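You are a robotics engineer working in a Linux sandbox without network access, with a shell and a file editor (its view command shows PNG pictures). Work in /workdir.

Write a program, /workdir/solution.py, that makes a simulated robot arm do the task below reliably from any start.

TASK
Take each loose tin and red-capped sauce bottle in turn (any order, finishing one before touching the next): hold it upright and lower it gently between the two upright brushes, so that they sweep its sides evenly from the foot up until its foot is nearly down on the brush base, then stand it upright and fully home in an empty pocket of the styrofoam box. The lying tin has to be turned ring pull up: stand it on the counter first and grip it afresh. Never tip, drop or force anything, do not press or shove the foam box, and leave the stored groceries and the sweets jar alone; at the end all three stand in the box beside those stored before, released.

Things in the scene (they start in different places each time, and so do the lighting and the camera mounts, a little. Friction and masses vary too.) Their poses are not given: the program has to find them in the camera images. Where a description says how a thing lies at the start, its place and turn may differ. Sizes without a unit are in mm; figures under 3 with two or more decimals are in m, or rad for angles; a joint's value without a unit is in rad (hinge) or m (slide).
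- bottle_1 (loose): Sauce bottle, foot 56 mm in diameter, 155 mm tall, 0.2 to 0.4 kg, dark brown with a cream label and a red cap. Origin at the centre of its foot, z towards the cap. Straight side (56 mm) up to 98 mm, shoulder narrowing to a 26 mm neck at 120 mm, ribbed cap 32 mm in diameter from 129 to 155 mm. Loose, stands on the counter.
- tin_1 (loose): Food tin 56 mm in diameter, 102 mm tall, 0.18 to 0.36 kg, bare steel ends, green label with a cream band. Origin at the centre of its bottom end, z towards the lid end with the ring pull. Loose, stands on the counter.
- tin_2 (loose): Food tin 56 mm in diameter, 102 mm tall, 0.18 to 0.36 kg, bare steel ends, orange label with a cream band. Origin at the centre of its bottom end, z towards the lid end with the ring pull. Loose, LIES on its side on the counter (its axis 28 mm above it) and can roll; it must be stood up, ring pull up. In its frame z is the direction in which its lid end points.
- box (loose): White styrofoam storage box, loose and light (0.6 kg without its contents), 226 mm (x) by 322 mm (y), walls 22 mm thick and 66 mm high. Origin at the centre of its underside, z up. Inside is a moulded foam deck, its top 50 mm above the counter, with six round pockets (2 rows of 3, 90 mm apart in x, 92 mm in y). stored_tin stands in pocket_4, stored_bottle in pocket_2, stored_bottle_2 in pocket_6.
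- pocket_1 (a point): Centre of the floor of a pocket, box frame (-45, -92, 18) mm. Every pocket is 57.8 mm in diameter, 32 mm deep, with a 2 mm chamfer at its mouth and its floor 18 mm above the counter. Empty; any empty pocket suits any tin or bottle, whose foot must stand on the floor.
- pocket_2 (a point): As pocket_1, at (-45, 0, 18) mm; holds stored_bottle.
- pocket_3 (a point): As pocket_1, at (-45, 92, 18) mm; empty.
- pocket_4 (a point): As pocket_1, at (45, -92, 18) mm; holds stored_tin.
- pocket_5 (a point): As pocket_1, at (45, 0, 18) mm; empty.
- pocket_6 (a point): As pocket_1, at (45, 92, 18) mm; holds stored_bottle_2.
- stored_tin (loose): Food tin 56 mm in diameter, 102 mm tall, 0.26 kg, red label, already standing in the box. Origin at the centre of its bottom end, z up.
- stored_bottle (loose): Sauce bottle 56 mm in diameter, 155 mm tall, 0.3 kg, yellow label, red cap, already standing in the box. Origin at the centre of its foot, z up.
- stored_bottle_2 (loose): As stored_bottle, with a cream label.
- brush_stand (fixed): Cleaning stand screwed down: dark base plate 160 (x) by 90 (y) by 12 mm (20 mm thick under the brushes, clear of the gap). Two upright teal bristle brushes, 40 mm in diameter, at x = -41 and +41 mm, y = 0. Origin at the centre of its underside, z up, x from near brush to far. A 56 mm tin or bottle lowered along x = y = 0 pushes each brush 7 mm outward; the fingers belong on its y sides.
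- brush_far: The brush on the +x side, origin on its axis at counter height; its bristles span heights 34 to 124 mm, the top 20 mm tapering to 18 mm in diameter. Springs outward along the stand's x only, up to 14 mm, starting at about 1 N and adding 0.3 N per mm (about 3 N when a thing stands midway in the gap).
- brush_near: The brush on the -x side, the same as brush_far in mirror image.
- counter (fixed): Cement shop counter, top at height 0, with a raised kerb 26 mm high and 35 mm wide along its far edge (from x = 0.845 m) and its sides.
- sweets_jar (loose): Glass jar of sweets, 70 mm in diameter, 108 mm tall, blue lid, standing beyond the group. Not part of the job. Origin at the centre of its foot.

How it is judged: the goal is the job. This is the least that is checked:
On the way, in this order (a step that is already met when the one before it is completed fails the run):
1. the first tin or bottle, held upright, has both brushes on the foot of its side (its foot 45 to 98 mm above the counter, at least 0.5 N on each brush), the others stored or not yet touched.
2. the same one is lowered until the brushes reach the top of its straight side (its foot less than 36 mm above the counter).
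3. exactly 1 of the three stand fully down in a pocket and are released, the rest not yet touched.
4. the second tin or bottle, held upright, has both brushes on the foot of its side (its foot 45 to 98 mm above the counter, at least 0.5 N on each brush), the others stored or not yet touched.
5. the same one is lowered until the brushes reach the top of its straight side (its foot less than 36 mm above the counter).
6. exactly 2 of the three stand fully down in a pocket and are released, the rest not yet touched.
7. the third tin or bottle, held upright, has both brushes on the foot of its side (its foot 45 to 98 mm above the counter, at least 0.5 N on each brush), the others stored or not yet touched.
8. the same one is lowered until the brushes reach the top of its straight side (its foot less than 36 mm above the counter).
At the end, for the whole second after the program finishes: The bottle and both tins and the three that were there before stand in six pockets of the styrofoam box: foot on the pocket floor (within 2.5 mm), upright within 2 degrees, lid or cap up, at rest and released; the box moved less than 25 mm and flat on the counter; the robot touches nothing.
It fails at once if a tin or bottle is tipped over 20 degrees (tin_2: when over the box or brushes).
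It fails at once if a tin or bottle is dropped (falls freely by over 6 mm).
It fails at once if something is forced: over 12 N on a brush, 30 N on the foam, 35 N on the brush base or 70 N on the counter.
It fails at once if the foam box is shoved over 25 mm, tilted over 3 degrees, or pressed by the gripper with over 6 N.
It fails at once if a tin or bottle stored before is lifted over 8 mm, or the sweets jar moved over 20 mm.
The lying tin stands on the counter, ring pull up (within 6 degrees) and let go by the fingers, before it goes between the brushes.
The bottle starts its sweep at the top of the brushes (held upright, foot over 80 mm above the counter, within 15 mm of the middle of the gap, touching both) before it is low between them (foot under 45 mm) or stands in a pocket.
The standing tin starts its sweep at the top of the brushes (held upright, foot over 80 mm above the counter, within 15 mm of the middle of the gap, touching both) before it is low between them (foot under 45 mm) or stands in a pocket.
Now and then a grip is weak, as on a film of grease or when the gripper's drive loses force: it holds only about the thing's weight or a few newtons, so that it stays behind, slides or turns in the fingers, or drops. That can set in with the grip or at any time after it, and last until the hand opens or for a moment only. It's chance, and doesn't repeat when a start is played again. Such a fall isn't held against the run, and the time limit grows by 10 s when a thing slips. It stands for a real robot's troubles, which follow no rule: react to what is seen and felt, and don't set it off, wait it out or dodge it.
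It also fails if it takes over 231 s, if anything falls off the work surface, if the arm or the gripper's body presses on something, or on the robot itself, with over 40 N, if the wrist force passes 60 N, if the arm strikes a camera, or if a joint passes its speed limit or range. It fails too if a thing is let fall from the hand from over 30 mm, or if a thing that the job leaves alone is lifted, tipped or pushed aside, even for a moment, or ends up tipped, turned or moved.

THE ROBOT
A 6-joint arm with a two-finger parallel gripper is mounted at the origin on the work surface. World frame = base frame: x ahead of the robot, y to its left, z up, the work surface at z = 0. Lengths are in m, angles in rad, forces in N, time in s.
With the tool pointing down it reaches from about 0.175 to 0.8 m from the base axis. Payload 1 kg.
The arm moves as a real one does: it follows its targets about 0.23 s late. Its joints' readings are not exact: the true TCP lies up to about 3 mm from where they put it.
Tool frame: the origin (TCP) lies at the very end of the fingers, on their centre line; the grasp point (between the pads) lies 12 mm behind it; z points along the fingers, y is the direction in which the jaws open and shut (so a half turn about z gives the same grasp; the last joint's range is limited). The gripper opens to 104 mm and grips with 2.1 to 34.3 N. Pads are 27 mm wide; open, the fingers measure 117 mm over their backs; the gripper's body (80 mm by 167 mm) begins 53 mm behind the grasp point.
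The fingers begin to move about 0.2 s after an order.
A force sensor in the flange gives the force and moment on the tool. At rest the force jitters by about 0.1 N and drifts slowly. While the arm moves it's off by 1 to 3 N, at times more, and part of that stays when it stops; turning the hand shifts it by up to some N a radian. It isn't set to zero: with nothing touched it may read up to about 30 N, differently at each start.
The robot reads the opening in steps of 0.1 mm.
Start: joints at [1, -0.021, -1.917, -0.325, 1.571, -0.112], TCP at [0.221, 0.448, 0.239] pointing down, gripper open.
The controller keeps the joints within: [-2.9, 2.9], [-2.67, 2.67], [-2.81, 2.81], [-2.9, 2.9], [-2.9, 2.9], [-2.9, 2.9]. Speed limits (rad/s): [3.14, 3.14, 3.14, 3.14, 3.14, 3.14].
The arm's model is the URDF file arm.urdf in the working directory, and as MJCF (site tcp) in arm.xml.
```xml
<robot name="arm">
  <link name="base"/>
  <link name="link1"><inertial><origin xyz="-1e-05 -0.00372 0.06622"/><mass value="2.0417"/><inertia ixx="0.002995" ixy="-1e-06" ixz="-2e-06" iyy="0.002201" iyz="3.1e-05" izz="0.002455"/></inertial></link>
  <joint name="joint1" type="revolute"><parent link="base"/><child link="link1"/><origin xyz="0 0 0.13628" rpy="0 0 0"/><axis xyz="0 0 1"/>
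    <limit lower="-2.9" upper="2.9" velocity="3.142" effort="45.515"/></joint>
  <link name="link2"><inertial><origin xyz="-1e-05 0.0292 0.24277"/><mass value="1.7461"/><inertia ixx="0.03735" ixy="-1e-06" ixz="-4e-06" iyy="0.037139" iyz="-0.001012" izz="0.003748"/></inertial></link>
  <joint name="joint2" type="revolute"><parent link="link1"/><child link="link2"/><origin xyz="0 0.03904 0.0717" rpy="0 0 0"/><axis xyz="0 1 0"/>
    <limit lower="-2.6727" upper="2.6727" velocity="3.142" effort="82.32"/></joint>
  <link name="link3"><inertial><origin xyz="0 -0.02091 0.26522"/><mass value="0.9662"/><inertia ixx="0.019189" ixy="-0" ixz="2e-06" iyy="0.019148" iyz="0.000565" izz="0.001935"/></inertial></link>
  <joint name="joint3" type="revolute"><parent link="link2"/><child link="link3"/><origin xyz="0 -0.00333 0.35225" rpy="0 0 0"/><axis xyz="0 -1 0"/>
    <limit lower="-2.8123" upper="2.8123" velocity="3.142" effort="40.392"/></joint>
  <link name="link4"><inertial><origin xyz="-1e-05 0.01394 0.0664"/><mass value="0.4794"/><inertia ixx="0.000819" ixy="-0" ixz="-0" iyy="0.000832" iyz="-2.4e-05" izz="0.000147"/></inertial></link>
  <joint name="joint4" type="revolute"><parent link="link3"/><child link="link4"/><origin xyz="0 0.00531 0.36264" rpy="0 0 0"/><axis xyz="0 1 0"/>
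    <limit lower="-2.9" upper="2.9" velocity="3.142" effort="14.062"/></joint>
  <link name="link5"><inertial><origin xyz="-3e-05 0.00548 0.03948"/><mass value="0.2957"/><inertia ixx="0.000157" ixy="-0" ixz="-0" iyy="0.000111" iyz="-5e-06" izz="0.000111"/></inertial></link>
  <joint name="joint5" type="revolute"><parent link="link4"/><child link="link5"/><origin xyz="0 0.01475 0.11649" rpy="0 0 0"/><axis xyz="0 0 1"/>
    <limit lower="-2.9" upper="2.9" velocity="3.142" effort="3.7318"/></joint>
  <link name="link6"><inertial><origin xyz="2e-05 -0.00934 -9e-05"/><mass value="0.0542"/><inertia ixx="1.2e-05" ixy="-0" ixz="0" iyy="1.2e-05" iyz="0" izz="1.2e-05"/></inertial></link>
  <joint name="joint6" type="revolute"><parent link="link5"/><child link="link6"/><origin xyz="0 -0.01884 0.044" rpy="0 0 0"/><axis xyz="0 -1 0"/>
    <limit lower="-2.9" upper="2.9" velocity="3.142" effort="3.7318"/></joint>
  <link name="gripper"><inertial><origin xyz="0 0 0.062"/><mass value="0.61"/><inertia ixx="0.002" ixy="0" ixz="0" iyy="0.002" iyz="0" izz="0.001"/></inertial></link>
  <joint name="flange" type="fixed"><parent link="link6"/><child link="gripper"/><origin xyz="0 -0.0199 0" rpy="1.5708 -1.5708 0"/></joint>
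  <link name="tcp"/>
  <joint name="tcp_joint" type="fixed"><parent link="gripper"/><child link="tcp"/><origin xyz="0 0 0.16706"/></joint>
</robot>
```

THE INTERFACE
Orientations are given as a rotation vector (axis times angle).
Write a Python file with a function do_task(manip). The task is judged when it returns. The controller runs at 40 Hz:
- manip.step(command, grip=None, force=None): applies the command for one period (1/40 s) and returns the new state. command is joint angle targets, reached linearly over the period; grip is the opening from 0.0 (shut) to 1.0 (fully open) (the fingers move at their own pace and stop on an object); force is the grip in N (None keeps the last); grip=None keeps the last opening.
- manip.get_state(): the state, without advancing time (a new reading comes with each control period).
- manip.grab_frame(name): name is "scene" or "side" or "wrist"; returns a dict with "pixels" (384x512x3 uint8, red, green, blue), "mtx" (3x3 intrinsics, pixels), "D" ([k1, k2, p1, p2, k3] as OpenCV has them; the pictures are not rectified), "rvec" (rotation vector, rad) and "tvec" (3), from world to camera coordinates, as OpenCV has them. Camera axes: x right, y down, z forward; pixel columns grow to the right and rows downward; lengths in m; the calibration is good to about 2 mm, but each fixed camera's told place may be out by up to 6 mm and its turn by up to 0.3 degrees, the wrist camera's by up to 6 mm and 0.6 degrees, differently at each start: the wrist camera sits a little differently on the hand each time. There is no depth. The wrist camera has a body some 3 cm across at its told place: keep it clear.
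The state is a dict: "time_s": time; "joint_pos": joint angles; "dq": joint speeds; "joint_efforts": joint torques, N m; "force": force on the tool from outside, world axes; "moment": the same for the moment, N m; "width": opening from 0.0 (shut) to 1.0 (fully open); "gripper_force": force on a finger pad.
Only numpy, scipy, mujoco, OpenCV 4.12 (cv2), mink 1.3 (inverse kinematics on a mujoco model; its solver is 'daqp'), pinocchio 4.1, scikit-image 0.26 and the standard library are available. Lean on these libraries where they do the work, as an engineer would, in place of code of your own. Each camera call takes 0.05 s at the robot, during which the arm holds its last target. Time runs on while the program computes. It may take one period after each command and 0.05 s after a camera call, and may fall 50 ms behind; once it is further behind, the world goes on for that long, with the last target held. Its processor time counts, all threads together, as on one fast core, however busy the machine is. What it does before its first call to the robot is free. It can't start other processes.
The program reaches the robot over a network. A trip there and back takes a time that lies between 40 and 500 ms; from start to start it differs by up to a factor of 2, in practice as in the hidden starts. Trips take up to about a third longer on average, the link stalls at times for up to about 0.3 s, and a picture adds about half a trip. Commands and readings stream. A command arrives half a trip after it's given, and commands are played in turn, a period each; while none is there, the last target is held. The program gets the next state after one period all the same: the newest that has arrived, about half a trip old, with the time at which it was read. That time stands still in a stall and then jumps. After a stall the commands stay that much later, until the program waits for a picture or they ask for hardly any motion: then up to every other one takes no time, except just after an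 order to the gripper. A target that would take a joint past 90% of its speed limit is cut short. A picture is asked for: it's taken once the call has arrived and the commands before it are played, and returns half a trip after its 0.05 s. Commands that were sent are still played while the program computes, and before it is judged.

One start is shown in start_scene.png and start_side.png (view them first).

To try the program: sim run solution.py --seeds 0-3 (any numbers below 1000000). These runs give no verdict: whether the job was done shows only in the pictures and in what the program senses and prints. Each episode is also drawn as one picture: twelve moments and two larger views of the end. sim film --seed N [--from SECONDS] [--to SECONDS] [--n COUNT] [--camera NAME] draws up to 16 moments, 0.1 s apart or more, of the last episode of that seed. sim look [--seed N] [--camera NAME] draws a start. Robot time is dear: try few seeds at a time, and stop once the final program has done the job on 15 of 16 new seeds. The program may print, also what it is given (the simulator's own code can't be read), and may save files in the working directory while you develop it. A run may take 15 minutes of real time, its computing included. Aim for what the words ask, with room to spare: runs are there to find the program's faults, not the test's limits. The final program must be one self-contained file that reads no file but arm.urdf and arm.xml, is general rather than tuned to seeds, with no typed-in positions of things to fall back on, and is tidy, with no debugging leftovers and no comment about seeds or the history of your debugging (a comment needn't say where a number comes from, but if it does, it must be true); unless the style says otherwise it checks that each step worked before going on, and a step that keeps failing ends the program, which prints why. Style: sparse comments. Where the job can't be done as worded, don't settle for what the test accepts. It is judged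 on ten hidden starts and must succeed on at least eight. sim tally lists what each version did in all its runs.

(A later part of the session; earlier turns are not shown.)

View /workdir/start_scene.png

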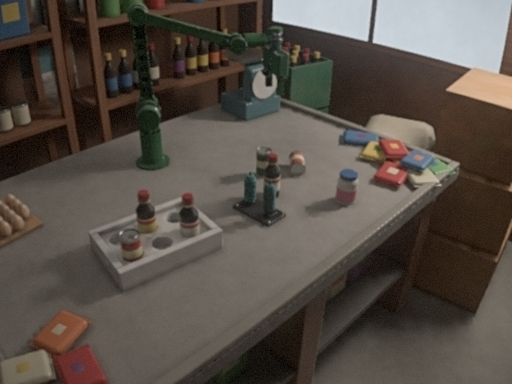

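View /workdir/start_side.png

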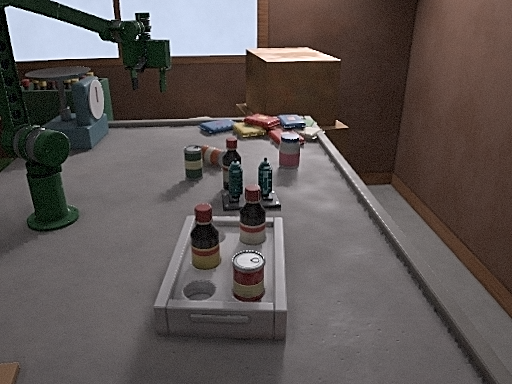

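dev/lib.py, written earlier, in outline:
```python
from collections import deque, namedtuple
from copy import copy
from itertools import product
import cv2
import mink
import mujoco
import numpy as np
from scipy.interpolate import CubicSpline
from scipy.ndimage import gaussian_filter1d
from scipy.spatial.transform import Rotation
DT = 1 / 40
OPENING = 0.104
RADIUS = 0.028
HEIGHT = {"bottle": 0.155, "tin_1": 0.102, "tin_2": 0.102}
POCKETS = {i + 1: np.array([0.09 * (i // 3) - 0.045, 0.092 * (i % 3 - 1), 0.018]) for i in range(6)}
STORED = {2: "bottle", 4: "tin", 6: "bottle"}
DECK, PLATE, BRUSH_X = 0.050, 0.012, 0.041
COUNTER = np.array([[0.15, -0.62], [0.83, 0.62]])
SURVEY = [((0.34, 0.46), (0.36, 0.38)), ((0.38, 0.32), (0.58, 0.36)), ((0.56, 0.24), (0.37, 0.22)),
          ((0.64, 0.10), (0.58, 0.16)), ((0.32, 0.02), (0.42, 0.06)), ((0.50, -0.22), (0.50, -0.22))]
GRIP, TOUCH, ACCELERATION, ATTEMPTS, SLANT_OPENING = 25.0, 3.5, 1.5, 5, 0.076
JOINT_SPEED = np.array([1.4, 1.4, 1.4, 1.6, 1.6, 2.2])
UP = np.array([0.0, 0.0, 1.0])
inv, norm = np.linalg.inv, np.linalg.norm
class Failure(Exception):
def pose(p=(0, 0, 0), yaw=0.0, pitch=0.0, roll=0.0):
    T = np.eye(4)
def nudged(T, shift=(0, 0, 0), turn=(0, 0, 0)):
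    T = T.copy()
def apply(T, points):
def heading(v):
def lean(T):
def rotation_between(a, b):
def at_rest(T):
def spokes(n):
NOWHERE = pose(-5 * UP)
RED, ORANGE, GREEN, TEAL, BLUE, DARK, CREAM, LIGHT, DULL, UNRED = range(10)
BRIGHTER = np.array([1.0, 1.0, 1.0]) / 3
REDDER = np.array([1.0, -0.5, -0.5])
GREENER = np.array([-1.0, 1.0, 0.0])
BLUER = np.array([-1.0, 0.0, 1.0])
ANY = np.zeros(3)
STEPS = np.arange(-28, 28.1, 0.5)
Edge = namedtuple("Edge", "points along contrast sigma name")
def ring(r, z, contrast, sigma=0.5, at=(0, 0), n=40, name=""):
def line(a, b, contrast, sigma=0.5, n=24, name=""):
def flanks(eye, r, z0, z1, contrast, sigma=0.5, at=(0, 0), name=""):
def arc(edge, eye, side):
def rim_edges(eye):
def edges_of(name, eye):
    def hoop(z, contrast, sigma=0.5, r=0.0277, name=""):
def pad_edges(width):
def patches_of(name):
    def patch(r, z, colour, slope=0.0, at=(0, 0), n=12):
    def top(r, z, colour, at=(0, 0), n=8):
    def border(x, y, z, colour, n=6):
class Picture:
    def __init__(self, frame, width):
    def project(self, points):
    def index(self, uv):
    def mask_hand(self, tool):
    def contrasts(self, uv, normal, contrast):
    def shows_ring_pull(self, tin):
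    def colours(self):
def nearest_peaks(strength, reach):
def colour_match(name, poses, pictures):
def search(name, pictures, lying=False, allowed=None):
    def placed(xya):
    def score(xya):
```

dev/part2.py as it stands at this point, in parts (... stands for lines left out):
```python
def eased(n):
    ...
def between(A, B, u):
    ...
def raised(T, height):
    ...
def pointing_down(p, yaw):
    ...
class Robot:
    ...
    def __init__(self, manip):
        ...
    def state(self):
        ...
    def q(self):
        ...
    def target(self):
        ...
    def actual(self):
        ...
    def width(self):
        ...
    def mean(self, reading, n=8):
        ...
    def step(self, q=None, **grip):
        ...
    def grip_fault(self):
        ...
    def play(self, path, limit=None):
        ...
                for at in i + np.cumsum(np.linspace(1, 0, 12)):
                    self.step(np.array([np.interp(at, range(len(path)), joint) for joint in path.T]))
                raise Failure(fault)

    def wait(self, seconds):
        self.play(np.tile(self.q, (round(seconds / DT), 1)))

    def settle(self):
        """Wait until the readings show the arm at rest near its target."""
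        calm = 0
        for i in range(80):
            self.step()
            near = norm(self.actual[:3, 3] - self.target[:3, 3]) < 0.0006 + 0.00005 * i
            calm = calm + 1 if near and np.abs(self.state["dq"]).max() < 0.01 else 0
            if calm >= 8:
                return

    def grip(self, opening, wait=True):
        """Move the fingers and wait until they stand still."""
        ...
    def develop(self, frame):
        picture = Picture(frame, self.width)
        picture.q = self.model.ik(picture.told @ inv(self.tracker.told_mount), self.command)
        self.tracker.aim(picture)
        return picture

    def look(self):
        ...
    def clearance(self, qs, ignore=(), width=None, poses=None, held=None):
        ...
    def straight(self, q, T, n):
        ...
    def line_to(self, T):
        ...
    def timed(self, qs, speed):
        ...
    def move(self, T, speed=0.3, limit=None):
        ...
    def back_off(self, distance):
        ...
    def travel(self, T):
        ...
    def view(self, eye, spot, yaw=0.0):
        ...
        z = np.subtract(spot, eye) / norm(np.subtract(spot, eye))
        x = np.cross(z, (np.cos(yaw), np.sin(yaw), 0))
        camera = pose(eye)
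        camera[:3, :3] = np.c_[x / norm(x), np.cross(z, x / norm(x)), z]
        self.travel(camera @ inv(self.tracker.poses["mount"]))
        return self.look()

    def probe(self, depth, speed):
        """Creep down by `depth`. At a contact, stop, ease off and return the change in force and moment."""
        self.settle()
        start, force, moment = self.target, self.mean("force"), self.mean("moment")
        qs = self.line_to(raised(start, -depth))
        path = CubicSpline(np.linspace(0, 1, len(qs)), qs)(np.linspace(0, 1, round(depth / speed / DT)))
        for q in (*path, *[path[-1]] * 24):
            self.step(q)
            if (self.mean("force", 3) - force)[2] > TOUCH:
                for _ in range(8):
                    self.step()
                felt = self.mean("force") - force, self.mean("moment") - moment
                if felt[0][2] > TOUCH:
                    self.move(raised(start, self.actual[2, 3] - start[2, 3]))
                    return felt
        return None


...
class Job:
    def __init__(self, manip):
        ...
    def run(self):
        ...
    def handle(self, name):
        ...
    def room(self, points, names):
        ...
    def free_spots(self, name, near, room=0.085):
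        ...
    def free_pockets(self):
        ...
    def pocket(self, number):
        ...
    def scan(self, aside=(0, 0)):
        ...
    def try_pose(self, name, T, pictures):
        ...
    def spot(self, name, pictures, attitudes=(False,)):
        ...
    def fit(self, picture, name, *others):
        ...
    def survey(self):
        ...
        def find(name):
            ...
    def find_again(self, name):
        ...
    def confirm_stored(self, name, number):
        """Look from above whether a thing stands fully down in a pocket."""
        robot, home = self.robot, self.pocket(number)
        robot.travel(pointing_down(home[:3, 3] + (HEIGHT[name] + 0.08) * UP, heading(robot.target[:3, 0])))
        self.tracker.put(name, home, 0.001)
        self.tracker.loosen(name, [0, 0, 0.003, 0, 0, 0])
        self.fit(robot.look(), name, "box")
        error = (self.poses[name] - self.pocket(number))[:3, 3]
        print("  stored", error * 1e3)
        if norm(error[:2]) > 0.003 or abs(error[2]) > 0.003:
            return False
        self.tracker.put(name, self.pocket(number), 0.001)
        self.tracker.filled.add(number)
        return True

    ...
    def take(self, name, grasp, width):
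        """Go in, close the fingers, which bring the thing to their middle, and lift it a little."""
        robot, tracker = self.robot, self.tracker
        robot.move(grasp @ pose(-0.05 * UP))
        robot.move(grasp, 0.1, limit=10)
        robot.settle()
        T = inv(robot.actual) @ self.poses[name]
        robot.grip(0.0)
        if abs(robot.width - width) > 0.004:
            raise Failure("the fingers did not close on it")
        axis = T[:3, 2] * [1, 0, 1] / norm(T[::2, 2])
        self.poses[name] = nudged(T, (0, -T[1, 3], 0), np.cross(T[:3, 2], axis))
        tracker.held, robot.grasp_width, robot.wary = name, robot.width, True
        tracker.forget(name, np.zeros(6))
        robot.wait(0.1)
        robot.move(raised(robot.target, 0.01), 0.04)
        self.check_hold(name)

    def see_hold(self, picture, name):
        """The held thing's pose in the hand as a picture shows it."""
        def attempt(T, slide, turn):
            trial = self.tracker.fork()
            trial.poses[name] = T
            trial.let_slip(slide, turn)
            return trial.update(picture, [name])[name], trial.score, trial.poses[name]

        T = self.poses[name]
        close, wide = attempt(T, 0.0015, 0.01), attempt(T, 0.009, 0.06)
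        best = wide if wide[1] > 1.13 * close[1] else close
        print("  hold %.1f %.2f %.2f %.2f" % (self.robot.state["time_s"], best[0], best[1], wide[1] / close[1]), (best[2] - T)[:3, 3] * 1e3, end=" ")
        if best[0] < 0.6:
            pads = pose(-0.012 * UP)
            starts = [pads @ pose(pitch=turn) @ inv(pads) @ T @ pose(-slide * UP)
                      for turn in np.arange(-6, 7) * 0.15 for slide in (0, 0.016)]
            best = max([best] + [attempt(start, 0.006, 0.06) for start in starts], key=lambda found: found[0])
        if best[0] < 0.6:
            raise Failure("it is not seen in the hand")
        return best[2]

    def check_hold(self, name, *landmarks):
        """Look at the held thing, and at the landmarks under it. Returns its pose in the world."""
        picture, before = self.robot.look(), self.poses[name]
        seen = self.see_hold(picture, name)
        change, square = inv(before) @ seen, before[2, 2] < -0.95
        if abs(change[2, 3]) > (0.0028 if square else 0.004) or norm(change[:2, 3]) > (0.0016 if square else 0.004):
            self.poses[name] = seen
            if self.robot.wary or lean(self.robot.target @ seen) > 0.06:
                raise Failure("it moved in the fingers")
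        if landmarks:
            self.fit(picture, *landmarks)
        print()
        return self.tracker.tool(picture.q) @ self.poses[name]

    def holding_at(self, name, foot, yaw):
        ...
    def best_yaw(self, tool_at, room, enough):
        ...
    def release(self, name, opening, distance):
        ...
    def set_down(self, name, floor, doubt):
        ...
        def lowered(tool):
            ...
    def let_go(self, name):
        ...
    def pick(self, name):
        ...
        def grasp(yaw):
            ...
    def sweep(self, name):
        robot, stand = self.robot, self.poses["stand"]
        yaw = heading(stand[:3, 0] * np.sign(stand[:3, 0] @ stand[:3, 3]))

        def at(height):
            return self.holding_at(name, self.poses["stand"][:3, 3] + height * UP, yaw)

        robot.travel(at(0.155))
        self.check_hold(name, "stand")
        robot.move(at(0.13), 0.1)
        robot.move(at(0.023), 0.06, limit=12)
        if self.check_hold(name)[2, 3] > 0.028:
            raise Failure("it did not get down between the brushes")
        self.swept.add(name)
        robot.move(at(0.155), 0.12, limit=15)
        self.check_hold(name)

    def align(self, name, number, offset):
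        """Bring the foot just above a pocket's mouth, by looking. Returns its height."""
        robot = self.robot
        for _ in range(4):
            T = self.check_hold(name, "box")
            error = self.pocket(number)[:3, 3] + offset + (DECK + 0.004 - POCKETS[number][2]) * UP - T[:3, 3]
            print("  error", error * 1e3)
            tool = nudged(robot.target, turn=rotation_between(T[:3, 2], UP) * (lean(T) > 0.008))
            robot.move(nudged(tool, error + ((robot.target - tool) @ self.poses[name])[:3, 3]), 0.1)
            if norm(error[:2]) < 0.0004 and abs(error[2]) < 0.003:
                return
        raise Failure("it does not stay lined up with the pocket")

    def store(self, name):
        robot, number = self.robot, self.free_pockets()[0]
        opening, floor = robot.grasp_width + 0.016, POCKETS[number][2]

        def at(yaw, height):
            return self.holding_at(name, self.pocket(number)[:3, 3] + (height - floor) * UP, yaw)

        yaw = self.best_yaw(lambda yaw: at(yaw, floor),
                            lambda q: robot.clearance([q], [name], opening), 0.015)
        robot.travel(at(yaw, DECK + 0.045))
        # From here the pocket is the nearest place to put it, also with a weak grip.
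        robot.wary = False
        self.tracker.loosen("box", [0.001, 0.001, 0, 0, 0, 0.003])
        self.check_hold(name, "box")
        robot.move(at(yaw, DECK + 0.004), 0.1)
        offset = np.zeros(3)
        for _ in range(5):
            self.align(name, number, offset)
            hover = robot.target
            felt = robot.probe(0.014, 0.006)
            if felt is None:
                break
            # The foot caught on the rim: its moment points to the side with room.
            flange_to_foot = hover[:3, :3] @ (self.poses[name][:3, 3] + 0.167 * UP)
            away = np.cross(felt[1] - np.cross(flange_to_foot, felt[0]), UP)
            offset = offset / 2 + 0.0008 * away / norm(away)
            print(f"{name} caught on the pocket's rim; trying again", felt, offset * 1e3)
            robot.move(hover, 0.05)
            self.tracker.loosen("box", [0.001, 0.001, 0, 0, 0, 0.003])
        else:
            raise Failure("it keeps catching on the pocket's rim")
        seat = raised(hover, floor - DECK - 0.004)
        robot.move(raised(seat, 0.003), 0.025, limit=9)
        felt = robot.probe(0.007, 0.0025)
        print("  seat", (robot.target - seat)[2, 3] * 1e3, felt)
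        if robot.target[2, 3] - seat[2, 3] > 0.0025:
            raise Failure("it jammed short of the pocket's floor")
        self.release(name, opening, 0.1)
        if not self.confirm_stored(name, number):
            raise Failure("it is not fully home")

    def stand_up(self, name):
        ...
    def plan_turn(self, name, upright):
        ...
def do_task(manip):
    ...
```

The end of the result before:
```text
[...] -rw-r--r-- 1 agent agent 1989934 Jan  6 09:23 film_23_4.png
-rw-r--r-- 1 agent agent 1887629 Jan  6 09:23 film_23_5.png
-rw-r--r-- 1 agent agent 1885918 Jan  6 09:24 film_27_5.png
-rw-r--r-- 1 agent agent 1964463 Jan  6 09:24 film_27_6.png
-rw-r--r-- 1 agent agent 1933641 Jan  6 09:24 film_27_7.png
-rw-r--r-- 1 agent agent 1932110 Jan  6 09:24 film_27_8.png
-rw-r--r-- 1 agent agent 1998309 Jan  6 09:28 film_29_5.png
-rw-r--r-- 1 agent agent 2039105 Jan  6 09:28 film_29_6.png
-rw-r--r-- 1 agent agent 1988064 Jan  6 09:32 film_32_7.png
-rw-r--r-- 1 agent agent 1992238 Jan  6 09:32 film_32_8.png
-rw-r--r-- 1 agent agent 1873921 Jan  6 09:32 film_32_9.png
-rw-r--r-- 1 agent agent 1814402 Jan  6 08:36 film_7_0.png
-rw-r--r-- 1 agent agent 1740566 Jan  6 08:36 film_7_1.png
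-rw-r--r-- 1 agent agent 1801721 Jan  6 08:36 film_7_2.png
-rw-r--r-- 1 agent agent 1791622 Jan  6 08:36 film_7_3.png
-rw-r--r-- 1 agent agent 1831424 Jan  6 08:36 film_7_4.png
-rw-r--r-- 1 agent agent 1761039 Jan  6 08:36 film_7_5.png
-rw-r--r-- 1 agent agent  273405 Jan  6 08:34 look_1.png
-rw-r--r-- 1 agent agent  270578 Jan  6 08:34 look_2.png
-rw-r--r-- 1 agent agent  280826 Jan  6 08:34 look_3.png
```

```bash
cd /workdir; cat > dev/conv.py <<'E'
import sys,pickle; sys.path.insert(0,'dev')
from lib import *
np.set_printoptions(precision=2,suppress=True,linewidth=250)
m=Model()
for k in sys.argv[1:]:
    L=pickle.load(open('data/r_%s.pkl'%k,'rb')); S=[c for c in L['calls'] if c[0]=='step']
    i=0
    while i<len(S):
        j=i
        while j<len(S) and np.abs(S[j][2]-S[i][2]).max()<1e-7: j+=1
        T=m.fk(S[i][2])
        if j-i>=18 and T[2,3]<0.2 and S[i][1]['width']<.6:
            print(k,'%.1f'%S[i][1]['time_s'],T[:3,3], np.array([norm((m.fk(S[n][1]['joint_pos'])-T)[:2,3])*1e3 for n in range(i,j,4)]))
        i=j
E
python3 dev/conv.py 11 14 15 | head -80; cat dev/plantest.py
```

View /workdir/start_scene.png

```text
11 21.2 [0.33 0.31 0.13] [0.29 0.13 0.08 0.08 0.05 0.09 0.12 0.09 0.07 0.06 0.05 0.07 0.04 0.02 0.03 0.02]
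11 23.2 [0.33 0.31 0.14] [2.42 2.57 1.27 0.84 0.54 0.36]
11 30.5 [0.6  0.18 0.15] [0.03 0.03 0.02 0.02 0.05 0.05]
11 36.4 [ 0.48 -0.05  0.18] [0.12 0.23 0.04 0.1  0.01 0.04]
11 40.1 [ 0.48 -0.05  0.17] [0.01 0.02 0.02 0.   0.02 0.02 0.01]
11 42.1 [ 0.48 -0.05  0.15] [0.02 0.01 0.02 0.04 0.04]
11 45.1 [ 0.48 -0.05  0.15] [1.47 1.43 1.14 0.8  0.49 0.47 0.51]
11 52.5 [0.45 0.12 0.08] [0.15 1.62 2.28 1.75 1.   0.64]
11 59.4 [0.6  0.18 0.09] [0.15 0.13 0.12 0.12 0.11 0.12]
11 66.4 [ 0.45 -0.23  0.16] [0.35 0.25 0.14 0.13 0.15 0.14]
11 67.9 [ 0.45 -0.23  0.12] [0.27 0.12 0.07 0.06 0.1  0.11]
11 71.4 [ 0.45 -0.23  0.11] [0.   0.02 0.02 0.04 0.03 0.01 0.03]
11 73.4 [ 0.45 -0.23  0.09] [0.03 0.03 0.02 0.03 0.04]
11 76.5 [ 0.45 -0.23  0.09] [1.24 1.24 1.18 0.89 0.59 0.67 0.59]
11 87.0 [0.54 0.45 0.02] [1.37 1.94 1.54 1.4  1.31 1.22]
11 90.2 [0.5  0.43 0.09] [5.91 4.89 3.5  2.02 1.11 0.63]
11 91.4 [0.5  0.43 0.06] [0.67 0.57 0.46 0.2  0.06 0.04 0.03]
11 94.3 [0.5  0.43 0.06] [0.91 0.92 0.92 0.92 0.15 0.57 0.83 0.82]
11 101.5 [0.5  0.42 0.08] [1.17 2.55 2.53 2.15 2.05 1.25]
11 108.5 [0.6  0.18 0.09] [0.19 0.19 0.19 0.16 0.18 0.18]
11 115.0 [ 0.55 -0.15  0.16] [0.75 0.36 0.05 0.09 0.1  0.17]
11 116.5 [ 0.55 -0.15  0.12] [0.35 0.37 0.3  0.3  0.33 0.33]
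11 120.0 [ 0.55 -0.15  0.11] [0.03 0.02 0.01 0.02 0.02 0.02 0.01]
11 125.2 [ 0.55 -0.15  0.08] [0.81 0.8  0.76 0.59 1.22 1.86 2.58]
14 20.8 [0.55 0.29 0.13] [0.14 0.1  0.2  0.05 0.02 0.05 0.06 0.06 0.04 0.01 0.02 0.03 0.06 0.06 0.06]
14 22.7 [0.55 0.29 0.14] [1.82 2.52 1.26 0.72 0.47 0.34]
14 29.3 [0.55 0.18 0.15] [0.04 0.03 0.01 0.04 0.03 0.03]
14 35.1 [0.54 0.   0.18] [0.06 0.14 0.08 0.04 0.09 0.09]
14 38.6 [0.54 0.   0.17] [0.03 0.02 0.01 0.   0.01 0.01 0.02]
14 40.7 [0.54 0.   0.15] [0.01 0.02 0.02 0.02 0.02 0.04]
14 43.9 [0.54 0.   0.15] [1.34 1.28 1.02 0.41 0.52 0.72 0.71]
14 51.5 [0.4  0.25 0.08] [1.82 1.9  1.09 0.67 0.44 0.27]
14 67.5 [0.45 0.29 0.02] [1.57 1.44 1.29 1.24 1.17 0.79]
14 71.9 [0.29 0.21 0.09] [1.87 1.19 0.74 0.43 0.28 0.23]
14 73.1 [0.29 0.21 0.06] [1.1  0.44 0.14 0.15 0.14 0.15 0.11 0.08]
14 76.0 [0.29 0.21 0.06] [1.9  1.88 1.83 0.43 0.76 0.63 0.44]
14 83.1 [0.3  0.2  0.08] [2.16 1.61 0.78 0.49 0.36 0.23]
14 90.1 [0.55 0.18 0.09] [0.18 0.17 0.15 0.15 0.16 0.15]
14 96.8 [ 0.56 -0.18  0.16] [0.59 0.31 0.2  0.25 0.24 0.19]
14 98.2 [ 0.56 -0.18  0.12] [0.18 0.04 0.04 0.05 0.13 0.09]
14 101.8 [ 0.56 -0.18  0.11] [0.03 0.01 0.03 0.03 0.02 0.01 0.02]
14 106.5 [ 0.55 -0.18  0.09] [1.22 1.22 1.19 0.95 0.83 0.98 0.97]
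14 116.7 [0.39 0.39 0.03] [0.13 0.72 0.76 0.66 0.58 0.52]
14 120.3 [0.37 0.41 0.09] [4.79 4.17 3.74 2.91 1.9  1.17]
14 121.5 [0.37 0.41 0.06] [1.22 0.54 0.2  0.23 0.27 0.26 0.26 0.23]
14 124.4 [0.37 0.41 0.05] [1.46 1.44 1.43 0.57 0.66 0.97 0.97 1.3  1.19]
14 130.8 [0.38 0.4  0.08] [0.2  0.92 2.05 2.09 1.19 0.72]
14 137.8 [0.55 0.18 0.09] [0.22 0.21 0.21 0.2  0.24 0.21]
14 144.1 [ 0.64 -0.08  0.16] [0.55 0.3  0.22 0.26 0.23 0.19]
14 145.6 [ 0.64 -0.08  0.12] [0.16 0.22 0.14 0.03 0.03 0.1 ]
14 149.1 [ 0.64 -0.08  0.11] [0.16 0.13 0.14 0.14 0.14 0.15 0.15]
14 153.6 [ 0.64 -0.08  0.09] [0.83 0.81 0.77 0.38 1.8  1.77 1.69 1.61]
15 21.0 [0.52 0.25 0.13] [0.17 0.13 0.13 0.15 0.14 0.16 0.13 0.12 0.12 0.15 0.12 0.02 0.03 0.02 0.03 0.02 0.01 0.03 0.   0.01 0.02]
15 23.6 [0.52 0.25 0.13] [0.03 0.04 0.11 0.1  0.07 0.06]
15 25.1 [0.52 0.25 0.12] [0.72 0.74 0.64 0.47 0.36 0.24 0.19 0.2  0.22 0.21 2.49 2.54 2.56 2.6 ]
15 33.8 [0.52 0.25 0.13] [0.03 0.04 0.02 0.07 0.11 0.09 0.05 0.06 0.03 0.03 0.02 0.06 0.05 0.05]
15 35.6 [0.52 0.25 0.14] [2.04 2.15 1.06 0.61 0.43 0.28]
15 42.5 [0.45 0.12 0.15] [0.09 0.06 0.04 0.03 0.01 0.  ]
15 48.2 [ 0.45 -0.03  0.18] [0.15 0.1  0.15 0.09 0.14 0.14]
15 51.7 [ 0.45 -0.03  0.17] [0.02 0.03 0.02 0.03 0.01 0.01 0.01]
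15 53.8 [ 0.45 -0.03  0.15] [0.   0.02 0.01 0.01 0.03]
15 57.0 [ 0.45 -0.03  0.15] [1.43 1.43 0.91 0.71 0.17 0.72 0.8  0.78]
15 64.6 [0.65 0.16 0.08] [1.86 2.33 1.91 1.07 0.65 0.44]
15 71.5 [0.45 0.12 0.09] [0.23 0.62 0.67 0.63 0.62 0.63]
15 72.4 [0.45 0.12 0.09] [0.28 0.16 0.06 0.04 0.08 0.11 0.1 ]
15 74.0 [0.45 0.12 0.09] [1.13 1.08 1.02 0.71 1.   1.03 0.73 0.55]
15 84.5 [0.45 0.12 0.09] [2.21 2.17 1.5  1.2  1.   0.9 ]
15 91.4 [0.45 0.12 0.09] [0.02 0.04 0.03 0.04 0.04 0.02]
15 98.0 [ 0.46 -0.21  0.16] [0.9  0.55 0.34 0.34 0.33 0.22]
15 99.5 [ 0.46 -0.21  0.12] [0.23 0.07 0.02 0.09 0.11 0.12]
15 103.0 [ 0.46 -0.21  0.11] [0.04 0.02 0.01 0.05 0.04 0.03 0.06]
15 105.1 [ 0.46 -0.21  0.09] [0.01 0.01 0.04 0.04 0.03]
15 107.8 [ 0.46 -0.21  0.09] [1.08 1.07 1.02 1.   0.44 0.56 0.52]
15 118.6 [0.32 0.35 0.03] [1.39 1.23 0.99 0.81 0.72 0.69]
15 121.8 [0.31 0.37 0.09] [4.02 3.54 2.47 1.4  0.84 0.57]
15 122.9 [0.31 0.37 0.06] [1.22 0.55 0.21 0.17 0.21 0.15 0.13 0.06]
15 125.9 [0.31 0.37 0.06] [1.89 1.88 1.57 0.3  1.31 1.07 0.85]
15 132.7 [0.32 0.36 0.08] [1.87 2.01 1.19 0.77 0.5  0.35]
15 139.7 [0.45 0.12 0.09] [0.07 0.05 0.04 0.01 0.02 0.02]
15 145.9 [ 0.54 -0.12  0.16] [0.78 0.48 0.36 0.33 0.3  0.23]
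import sys,time; sys.path.insert(0,'dev')
from lib import *
import lib
job=Job.__new__(Job); r=Robot.__new__(Robot); r.model=job.model=Model(); r.tracker=job.tracker=Tracker(r.model,np.eye(4)); job.robot=r; job.poses=r.tracker.poses; r.grasp_width=None; r.opening=OPENING
rng=np.random.default_rng(1); out=[]; lib.print=lambda *a,**k: out.append(a[1:])
name=sys.argv[1]; dmin=float(sys.argv[2]); fails=0; ts=[]; low=[]
for i in range(150):
    while True:
        c=np.array([rng.uniform(.33,.62),rng.uniform(.15,.46),.028]); a=rng.uniform(-np.pi,np.pi)
        b=rng.uniform(-np.pi,np.pi); j=c*[1,1,0]+rng.uniform(dmin,.14)*np.array([np.cos(b),np.sin(b),0])
        job.poses.clear(); job.poses.update(box=pose((.53,-.2,0)),stand=pose((rng.uniform(.45,.61),rng.uniform(0,.19),0),rng.uniform(-.35,.35)),jar=pose(j))
        T=pose(c,a,np.pi/2)@pose(-HEIGHT[name]/2*UP); job.poses[name]=T
        if j[0]>.6 and job.room(c[None],['stand'])[0]>.065 and job.room(apply(T,np.outer([0,.05,.1],UP)),['jar']).min()>.045: break
    t=time.process_time()
    try:
        ih,end=job.plan_turn(name,True) or job.plan_turn(name,False); g=T@inv(ih)
        low.append(apply(g,[(x,y,0) for x in(-.0135,.0135) for y in (-.0445,.0445)])[:,2].min())
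    except TypeError: fails+=1; print('fail',c.round(2),round(a,2),apply(inv(T),j+.028*UP).round(3))
    ts.append(time.process_time()-t)
from collections import Counter
print(fails,'t',np.median(ts),max(ts),'lowest finger',min(low),Counter(o[:3] for o in out))
```

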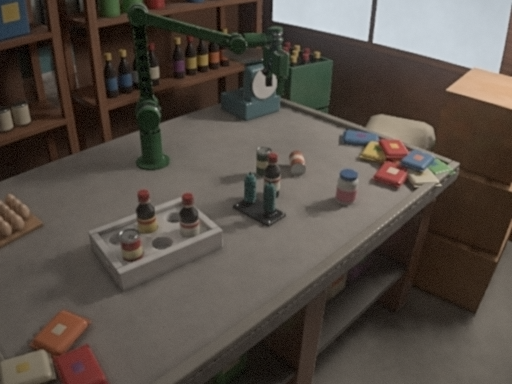

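```bash
cd /workdir; rm dev/faults.json; python3 - <<'E'
s=open('dev/part2.py').read()
def rep(a,b):
    global s
    assert s.count(a)==1,(a,s.count(a)); s=s.replace(a,b)
rep('''    def settle(self):
        """Wait until the readings show the arm at rest near its target."""
        calm = 0
        for i in range(80):
            self.step()
            near = norm(self.actual[:3, 3] - self.target[:3, 3]) < 0.0006 + 0.00005 * i
''','''    def settle(self, tolerance=0.0006):
        """Wait until the readings show the arm at rest near its target."""
        calm = 0
        for i in range(80):
            self.step()
            near = norm(self.actual[:3, 3] - self.target[:3, 3]) < tolerance * (1 + i / 20)
''')
rep('''    def probe(self, depth, speed):
        """Creep down by `depth`. At a contact, stop, ease off and return the change in force and moment."""
        self.settle()
''','''    def probe(self, depth, speed, tolerance=0.0006):
        """Creep down by `depth`. At a contact, stop, ease off and return the change in force and moment."""
        self.settle(tolerance)
''')
rep('''        """Look at the held thing, and at the landmarks under it. Returns its pose in the world."""''',
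'''        """Look at the held thing, and at the landmarks under it. Returns the picture."""''')
rep("return self.tracker.tool(picture.q) @ self.poses[name]","return picture")
rep('''        if self.check_hold(name)[2, 3] > 0.028:''','''        self.check_hold(name)
        if (robot.actual @ self.poses[name])[2, 3] > 0.028:''')
rep("best = wide if wide[1] > 1.13 * close[1] else close","best = wide if wide[1] > 1.17 * close[1] else close")
rep("(0.0028 if square else 0.004) or norm(change[:2, 3]) > (0.0016 if square else 0.004)","(0.0035 if square else 0.005) or norm(change[:2, 3]) > (0.0019 if square else 0.004)")
a=s.index("    def align("); b=s.index("    def store(")
s=s[:a]+'''    def align(self, name, number, offset):
        """Bring the foot just above a pocket's mouth, by looking."""
        robot, tracker = self.robot, self.tracker
        for tolerance in (0.0004, 0.0004, 0.0006, 0.0008, 0.001):
            q = self.check_hold(name, "box").q
            T = tracker.tool(q) @ self.poses[name]
            error = self.pocket(number)[:3, 3] + offset + (DECK + 0.004 - POCKETS[number][2]) * UP - T[:3, 3]
            print("  error", error * 1e3)
            was = self.model.fk(q + tracker.offsets)
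            tool = nudged(was, turn=rotation_between(T[:3, 2], UP) * (lean(T) > 0.008))
            robot.move(nudged(tool, error + ((was - tool) @ self.poses[name])[:3, 3]), 0.1)
            if norm(error[:2]) < tolerance and abs(error[2]) < 0.003:
                return
            robot.settle(0.0003)
        raise Failure("it does not stay lined up with the pocket")

'''+s[b:]
rep("felt = robot.probe(0.014, 0.006)","felt = robot.probe(0.014, 0.006, 0.00012)")
rep("if norm(error[:2]) > 0.003 or abs(error[2]) > 0.003:","if norm(error[:2]) > 0.003 or error[2] > 0.003:")
open('dev/part2.py','w').write(s)
E
cat > dev/touch.py <<'E'

_probe=Robot.probe
def probe(self,depth,speed,tol=0.0006):
    r=_probe(self,depth,speed,tol)
    if depth==0.014 and r is None:
        T=self.target; out=[]
        for ax in (0,1):
            ends=[]
            for s in (1,-1):
                self.wait(0.4); f0=self.mean('force'); d=s*T[:3,ax]; q=self.q; rec=[]
                for i in range(140):
                    q=self.model.ik(nudged(T,d*i*0.00003),q); self.step(q)
                    f=-(self.mean('force',3)-f0)@d; rec.append(((self.actual-T)[:3,3]@T[:3,ax]*1e3,f))
                    if f>1.5: break
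                rec=np.array(rec); ends.append(rec[-1,0] if f>1.5 else np.nan); self.move(T); self.settle(0.0002)
            out.append((np.mean(ends),ends[0]-ends[1]))
        print('TOUCH',self.tracker.held,'centre tool xy %.2f %.2f  gap %.2f %.2f'%(out[0][0],out[1][0],out[0][1],out[1][1]),'yaw %.2f'%heading(T[:3,0]))
    return r
Robot.probe=probe
E
cat dev/part1.py dev/part2.py > dev/lib.py; cat dev/lib.py dev/touch.py dev/tail.py > dev/run.py; sim run dev/run.py --seeds 10-13 > dev/out.txt 2>&1; grep -v spot dev/out.txt | cut -c1-170
```

```text
seed 10: ran (183.52 s, 1.32 s of it while the program computed)
  peaks (forces smoothed over 0.04 s; joint_speed as a share of its limit): {'wrist_N': 8.52, 'joint_speed': 0.69}
  printed:
    FAULTS []
      hold 23.6 0.89 3.50 1.00 [ 0.29  0.07 -0.27] 
      hold 25.8 0.87 3.51 1.00 [ 0.4   0.08 -0.8 ] 
      hold 30.3 0.88 3.34 1.00 [ 0.25  0.19 -0.92] 
      hold 33.1 0.88 3.51 1.00 [ 0.44  0.08 -0.82] 
      hold 34.8 0.78 3.22 1.00 [ 0.61  0.07 -0.88] 
      hold 36.2 0.87 3.53 1.00 [ 0.6   0.08 -0.95] 
      error [-0.19 -0.12 -0.22]
    TOUCH bottle centre tool xy nan -0.16  gap nan 3.10 yaw -0.48
      seat -0.3506940554675875 (array([-1.31,  0.5 ,  5.38]), array([0.13, 0.26, 0.  ]))
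      stored [ 0.4  -0.37  0.39]
      ring 0.08272344200487913
      hold 71.2 0.88 3.81 1.00 [0.81 0.12 0.16] 
      hold 73.5 0.93 3.75 1.00 [ 0.94  0.1  -0.11] 
      hold 78.1 0.91 3.85 1.01 [0.7  0.14 0.02] 
      hold 80.8 0.94 3.75 1.00 [ 0.92  0.1  -0.06] 
      hold 84.9 0.96 3.68 1.00 [0.98 0.06 0.35] 
      hold 86.4 0.98 3.80 1.00 [1.04 0.05 0.14] 
      error [-0.31  0.2  -0.16]
    TOUCH tin_1 centre tool xy 0.08 0.15  gap 3.38 2.36 yaw -1.26
      seat -0.7466745897737048 (array([-1.13,  1.12,  5.55]), array([ 0.12,  0.28, -0.03]))
      stored [ 0.61 -0.68 -1.22]
      plan 0.014 0 0.6 1 [0.44 0.36 0.  ] 0
      hold 124.6 0.96 3.33 1.00 [0.09 0.01 0.02] 
      hold 127.6 0.76 2.58 1.00 [ 0.13 -0.05  0.25]   down -0.2920127337475015 (array([-0.88, -1.3 ,  5.34]), array([0.6 , 0.56, 0.2 ]))
      ring 0.08471944998891107
      hold 138.7 0.90 3.18 0.99 [0.75 0.05 0.11] 
      hold 141.3 0.93 2.75 0.99 [0.83 0.02 0.46] 
      hold 145.8 0.96 3.31 0.99 [ 0.62 -0.04  0.54] 
      hold 148.6 0.94 2.75 1.00 [0.81 0.01 0.55] 
      hold 152.3 0.93 2.53 1.01 [0.79 0.07 0.61] 
      hold 153.7 0.93 2.57 1.00 [0.84 0.07 0.23] 
      error [ 0.   -0.02  0.44]
    TOUCH tin_2 centre tool xy -0.08 0.49  gap 3.46 2.29 yaw -1.00
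      seat -0.9610197606111648 (array([-3.28,  1.59,  6.1 ]), array([0.28, 0.62, 0.  ]))
      stored [ 0.32 -0.23 -1.26]
    All three are swept and stand in the box.
    LOG 16
seed 11: ran (196.3 s, 1.38 s of it while the program computed)
  peaks (forces smoothed over 0.04 s; joint_speed as a share of its limit): {'wrist_N': 10.51, 'joint_speed': 0.68}
  printed:
    FAULTS []
    bottle at 23 s: the grip went weak
      hold 23.4 0.86 3.56 1.00 [0.65 0.01 3.9 ]   down -4.000000068563686 None
      place 3 0.36666666666666664 [2.08 2.32 0.  ]
      place 1 0.0 [0. 0. 0.]
      place 5 0.0 [0. 0. 0.]
      place None 0.17779661016949153 [-0.58  1.95  0.  ]
      place None 0.9655172413793104 [-0.18  0.01  0.  ]
      hold 36.8 0.86 3.62 1.00 [0.25 0.07 0.07] 
      hold 39.2 0.86 3.51 1.00 [ 0.19  0.08 -0.05] 
      hold 43.7 0.81 3.49 1.00 [ 0.28  0.13 -0.06] 
      hold 46.5 0.88 3.51 1.00 [ 0.18  0.08 -0.06] 
      hold 48.5 0.85 3.34 1.01 [ 0.4   0.09 -0.53] 
      hold 49.9 0.83 3.47 1.01 [ 0.44  0.12 -0.5 ] 
      error [-0.13 -0.09 -0.06]
    TOUCH bottle centre tool xy nan -0.13  gap nan 3.42 yaw -0.45
      seat -0.3527455609341479 (array([-1.4 ,  0.45,  5.27]), array([0.16, 0.26, 0.01]))
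      stored [ 0.26 -0.4   0.01]
      ring 0.079618540696385
      hold 85.1 0.90 3.61 0.99 [ 0.87  0.04 -0.32] 
      hold 87.4 0.91 3.66 1.00 [ 0.94  0.07 -0.28] 
      hold 91.9 0.82 3.43 1.00 [ 0.89  0.08 -0.27] 
      hold 94.7 0.91 3.66 1.00 [ 0.89  0.06 -0.25] 
      hold 99.1 0.96 3.49 1.00 [ 1.01 -0.02  0.79] 
      hold 100.6 0.96 3.62 0.99 [0.98 0.04 0.21] 
      error [-0.22  0.13 -0.24]
    TOUCH tin_1 centre tool xy -0.21 0.07  gap 3.46 2.18 yaw -1.49
      seat -0.4958677292418445 (array([-1.37,  1.61,  6.41]), array([ 0.3 ,  0.35, -0.01]))
      stored [ 0.58 -0.75 -1.49]
      plan 0.014 0 0.6 1 [0.42 0.44 0.  ] 0
      hold 136.3 0.96 3.39 1.00 [ 0.21 -0.04 -0.22] 
      hold 140.1 0.77 2.94 1.00 [ 0.11 -0.08  0.04]   down -0.27084848282640794 (array([-0.79, -1.37,  6.18]), array([0.14, 0.9 , 0.24]))
      ring 0.08471944998891107
      hold 150.7 0.86 3.04 0.98 [ 0.81 -0.02 -0.28] 
      hold 153.8 0.86 2.89 0.97 [ 0.95  0.06 -0.34] 
      hold 158.4 0.84 3.17 0.97 [ 0.55  0.05 -0.35] 
      hold 161.1 0.87 2.89 0.97 [ 0.99  0.07 -0.31] 
      hold 165.2 0.93 2.48 1.01 [ 0.83 -0.01  0.45] 
      hold 166.6 0.90 2.54 0.98 [0.74 0.02 0.9 ] 
      error [0.02 0.02 0.31]
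    TOUCH tin_2 centre tool xy -0.36 0.56  gap 3.38 2.20 yaw -1.23
      seat -0.9579726463063154 (array([-2.83,  1.93,  6.61]), array([ 0.38,  0.65, -0.01]))
      stored [ 0.34 -0.32 -1.95]
    All three are swept and stand in the box.
    LOG 18
seed 12: ran (189.51 s, 1.24 s of it while the program computed)
  peaks (forces smoothed over 0.04 s; joint_speed as a share of its limit): {'wrist_N': 8.75, 'joint_speed': 0.68}
  printed:
    FAULTS []
      hold 23.3 0.88 3.63 1.00 [ 1.3  -0.02 -0.33] 
      hold 25.6 0.86 3.49 1.00 [ 1.3   0.01 -0.32] 
      hold 30.1 0.80 3.46 1.00 [ 0.3   0.15 -0.73] 
      hold 33.0 0.82 3.46 1.00 [-0.65  0.02 -0.31] 
      hold 35.2 0.77 3.42 1.00 [-0.41  0.1  -0.57] 
      hold 36.8 0.80 3.48 1.00 [-0.41  0.06 -0.48] 
      error [ 0.04 -0.07  0.02]
    TOUCH bottle centre tool xy nan -0.09  gap nan 5.02 yaw -0.61
      seat 0.44238114231134884 (array([-0.35,  0.44,  4.7 ]), array([ 0.08,  0.2 , -0.01]))
      stored [-0.48 -0.48  0.24]
      ring 0.07917498336660013
      hold 71.9 0.87 3.71 0.98 [0.85 0.02 0.09] 
      hold 74.2 0.93 3.80 0.98 [ 0.83  0.05 -0.01] 
      hold 78.7 0.85 3.68 0.98 [0.89 0.04 0.02] 
      hold 81.5 0.93 3.82 0.98 [0.83 0.04 0.01] 
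      hold 85.6 0.93 3.57 1.00 [0.99 0.07 0.55] 
      hold 87.0 0.98 3.72 1.00 [0.96 0.04 0.52] 
      error [-0.03  0.06 -0.33]
    tin_1 caught on the pocket's rim; trying again (array([-0.69,  0.52,  6.45]), array([ 0.11,  0.1 , -0.01])) [-0.78  0.2   0.  ]
      hold 90.3 0.96 3.76 1.00 [0.93 0.05 0.48] 
      error [-0.81 -1.07  0.94]
      hold 91.8 0.98 3.78 1.00 [0.96 0.05 0.49] 
      error [0.22 0.38 0.4 ]
      hold 93.2 0.98 3.78 1.00 [0.96 0.06 0.48] 
      error [-0.2  -0.17 -0.27]
    TOUCH tin_1 centre tool xy 0.38 0.34  gap 3.37 1.99 yaw -1.39
      seat -0.07725506468297949 (array([-1.84,  1.88,  5.82]), array([0.39, 0.3 , 0.01]))
      stored [-0.09 -0.66 -0.21]
      plan 0.014 0 0.6 1 [0.5  0.42 0.  ] -1.2
      hold 128.9 0.96 3.46 1.00 [ 0.79 -0.09 -0.4 ] 
      hold 132.8 0.71 2.72 0.98 [ 0.48 -0.06  0.12]   down -0.14282099379300112 (array([-0.8 , -1.02,  5.44]), array([ 0.5 , -0.12,  0.03]))
      ring 0.08848968729208251
      hold 145.2 0.89 3.08 0.97 [ 0.89 -0.01  0.05] 
      hold 148.2 0.90 3.19 0.99 [ 0.89 -0.05  0.25] 
      hold 152.7 0.89 3.56 1.00 [ 0.85 -0.08  0.22] 
      hold 155.5 0.89 3.18 1.00 [ 0.89 -0.06  0.26] 
      hold 159.1 0.92 2.71 1.00 [0.94 0.01 0.65] 
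      hold 160.6 0.93 2.76 1.00 [0.85 0.08 0.12] 
      error [-0.17 -0.18  0.47]
    TOUCH tin_2 centre tool xy -0.42 0.59  gap 3.06 2.24 yaw -0.87
      seat -1.1715482350226902 (array([-4.12,  1.65,  6.5 ]), array([ 0.35,  0.72, -0.01]))
      stored [ 0.04 -0.41 -1.58]
    All three are swept and stand in the box.
    LOG 19
seed 13: ran (197.94 s, 1.22 s of it while the program computed)
  peaks (forces smoothed over 0.04 s; joint_speed as a share of its limit): {'wrist_N': 9.51, 'joint_speed': 0.65}
  printed:
    FAULTS []
      hold 23.6 0.86 3.85 1.00 [0.56 0.06 4.99] bottle at 24 s: it moved in the fingers
      hold 24.3 0.87 3.84 1.00 [-0.01  0.    0.59]   down 0.26249050691845577 (array([-0.71, -0.82,  6.2 ]), array([-0.2 ,  0.28,  0.  ]))
      place 3 0.0 [0. 0. 0.]
      place 1 0.0 [0. 0. 0.]
      place 5 0.0 [0. 0. 0.]
      place None 0.26666666666666666 [11.04  9.07  0.  ]
      place None 0.9799830198537095 [-2.08 -1.52  0.  ]
      hold 38.1 0.89 3.83 1.00 [ 0.24  0.04 -0.18] 
      hold 41.1 0.90 3.49 1.00 [ 0.22  0.08 -0.06] 
      hold 45.7 0.84 3.44 1.00 [ 0.16  0.18 -0.32] 
      hold 48.4 0.90 3.49 1.00 [ 0.2   0.07 -0.1 ] 
      hold 50.0 0.86 3.40 1.00 [ 0.37  0.11 -0.29] 
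      hold 51.5 0.88 3.50 1.00 [ 0.43  0.11 -0.38] 
      error [-0.19 -0.13 -0.46]
    TOUCH bottle centre tool xy -0.05 -0.23  gap 6.87 3.14 yaw -0.40
      seat 0.16959964151802565 (array([-1.15,  1.18,  5.35]), array([ 0.12,  0.27, -0.01]))
      stored [ 0.21 -0.1  -0.06]
      ring 0.0813927700155245
      hold 86.2 0.97 3.54 1.00 [ 0.79  0.09 -0.08] 
      hold 88.7 0.88 3.72 0.99 [ 0.81  0.09 -0.98] 
      hold 93.3 0.81 3.43 0.98 [ 0.86  0.11 -1.  ] 
      hold 96.0 0.88 3.72 1.00 [ 0.81  0.09 -0.96] 
      hold 100.0 0.96 3.66 1.00 [0.87 0.05 0.28] 
      hold 101.5 0.97 3.74 1.00 [0.86 0.04 0.24] 
      error [-0.29  0.17 -0.08]
    TOUCH tin_1 centre tool xy -0.06 0.29  gap 3.23 2.32 yaw -1.19
      seat -0.7919603536706565 (array([-0.8 ,  0.96,  5.49]), array([ 0.16,  0.36, -0.04]))
      stored [ 0.73 -0.54 -1.27]
      plan 0.014 0 0.6 1 [0.42 0.3  0.  ] 0
      hold 137.9 0.97 3.36 1.00 [ 0.25 -0.01 -0.08] 
      hold 141.5 0.69 2.81 1.00 [ 0.04 -0.09  0.24]   down -0.40732344592632475 (array([-0.99, -1.79,  6.76]), array([0.36, 1.02, 0.3 ]))
      ring 0.08516300731869594
      hold 152.0 0.84 2.99 1.05 [ 0.73 -0.01 -0.05] 
      hold 154.8 0.87 2.92 0.99 [ 1.    0.06 -0.21] 
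      hold 159.3 0.81 3.40 1.00 [ 0.52  0.08 -0.22] 
      hold 162.1 0.87 2.93 0.99 [ 0.98  0.08 -0.11] 
      hold 165.7 0.91 2.40 1.00 [ 0.78 -0.01  1.1 ] 
      hold 167.2 0.91 2.41 0.99 [0.8  0.02 1.  ] 
      error [-0.08 -0.02  0.16]
    TOUCH tin_2 centre tool xy -0.49 0.43  gap 3.36 2.30 yaw -0.93
      seat -0.5044638210446595 (array([-3.38,  1.84,  7.63]), array([ 0.31,  0.74, -0.01]))
      stored [ 0.54 -0.42 -1.68]
    All three are swept and stand in the box.
    LOG 17
seed 10 drawn, picture: /workdir/pics/film_36_10.png
seed 11 drawn, picture: /workdir/pics/film_36_11.png
seed 12 drawn, picture: /workdir/pics/film_36_12.png
seed 13 drawn, picture: /workdir/pics/film_36_13.png
4 run
```

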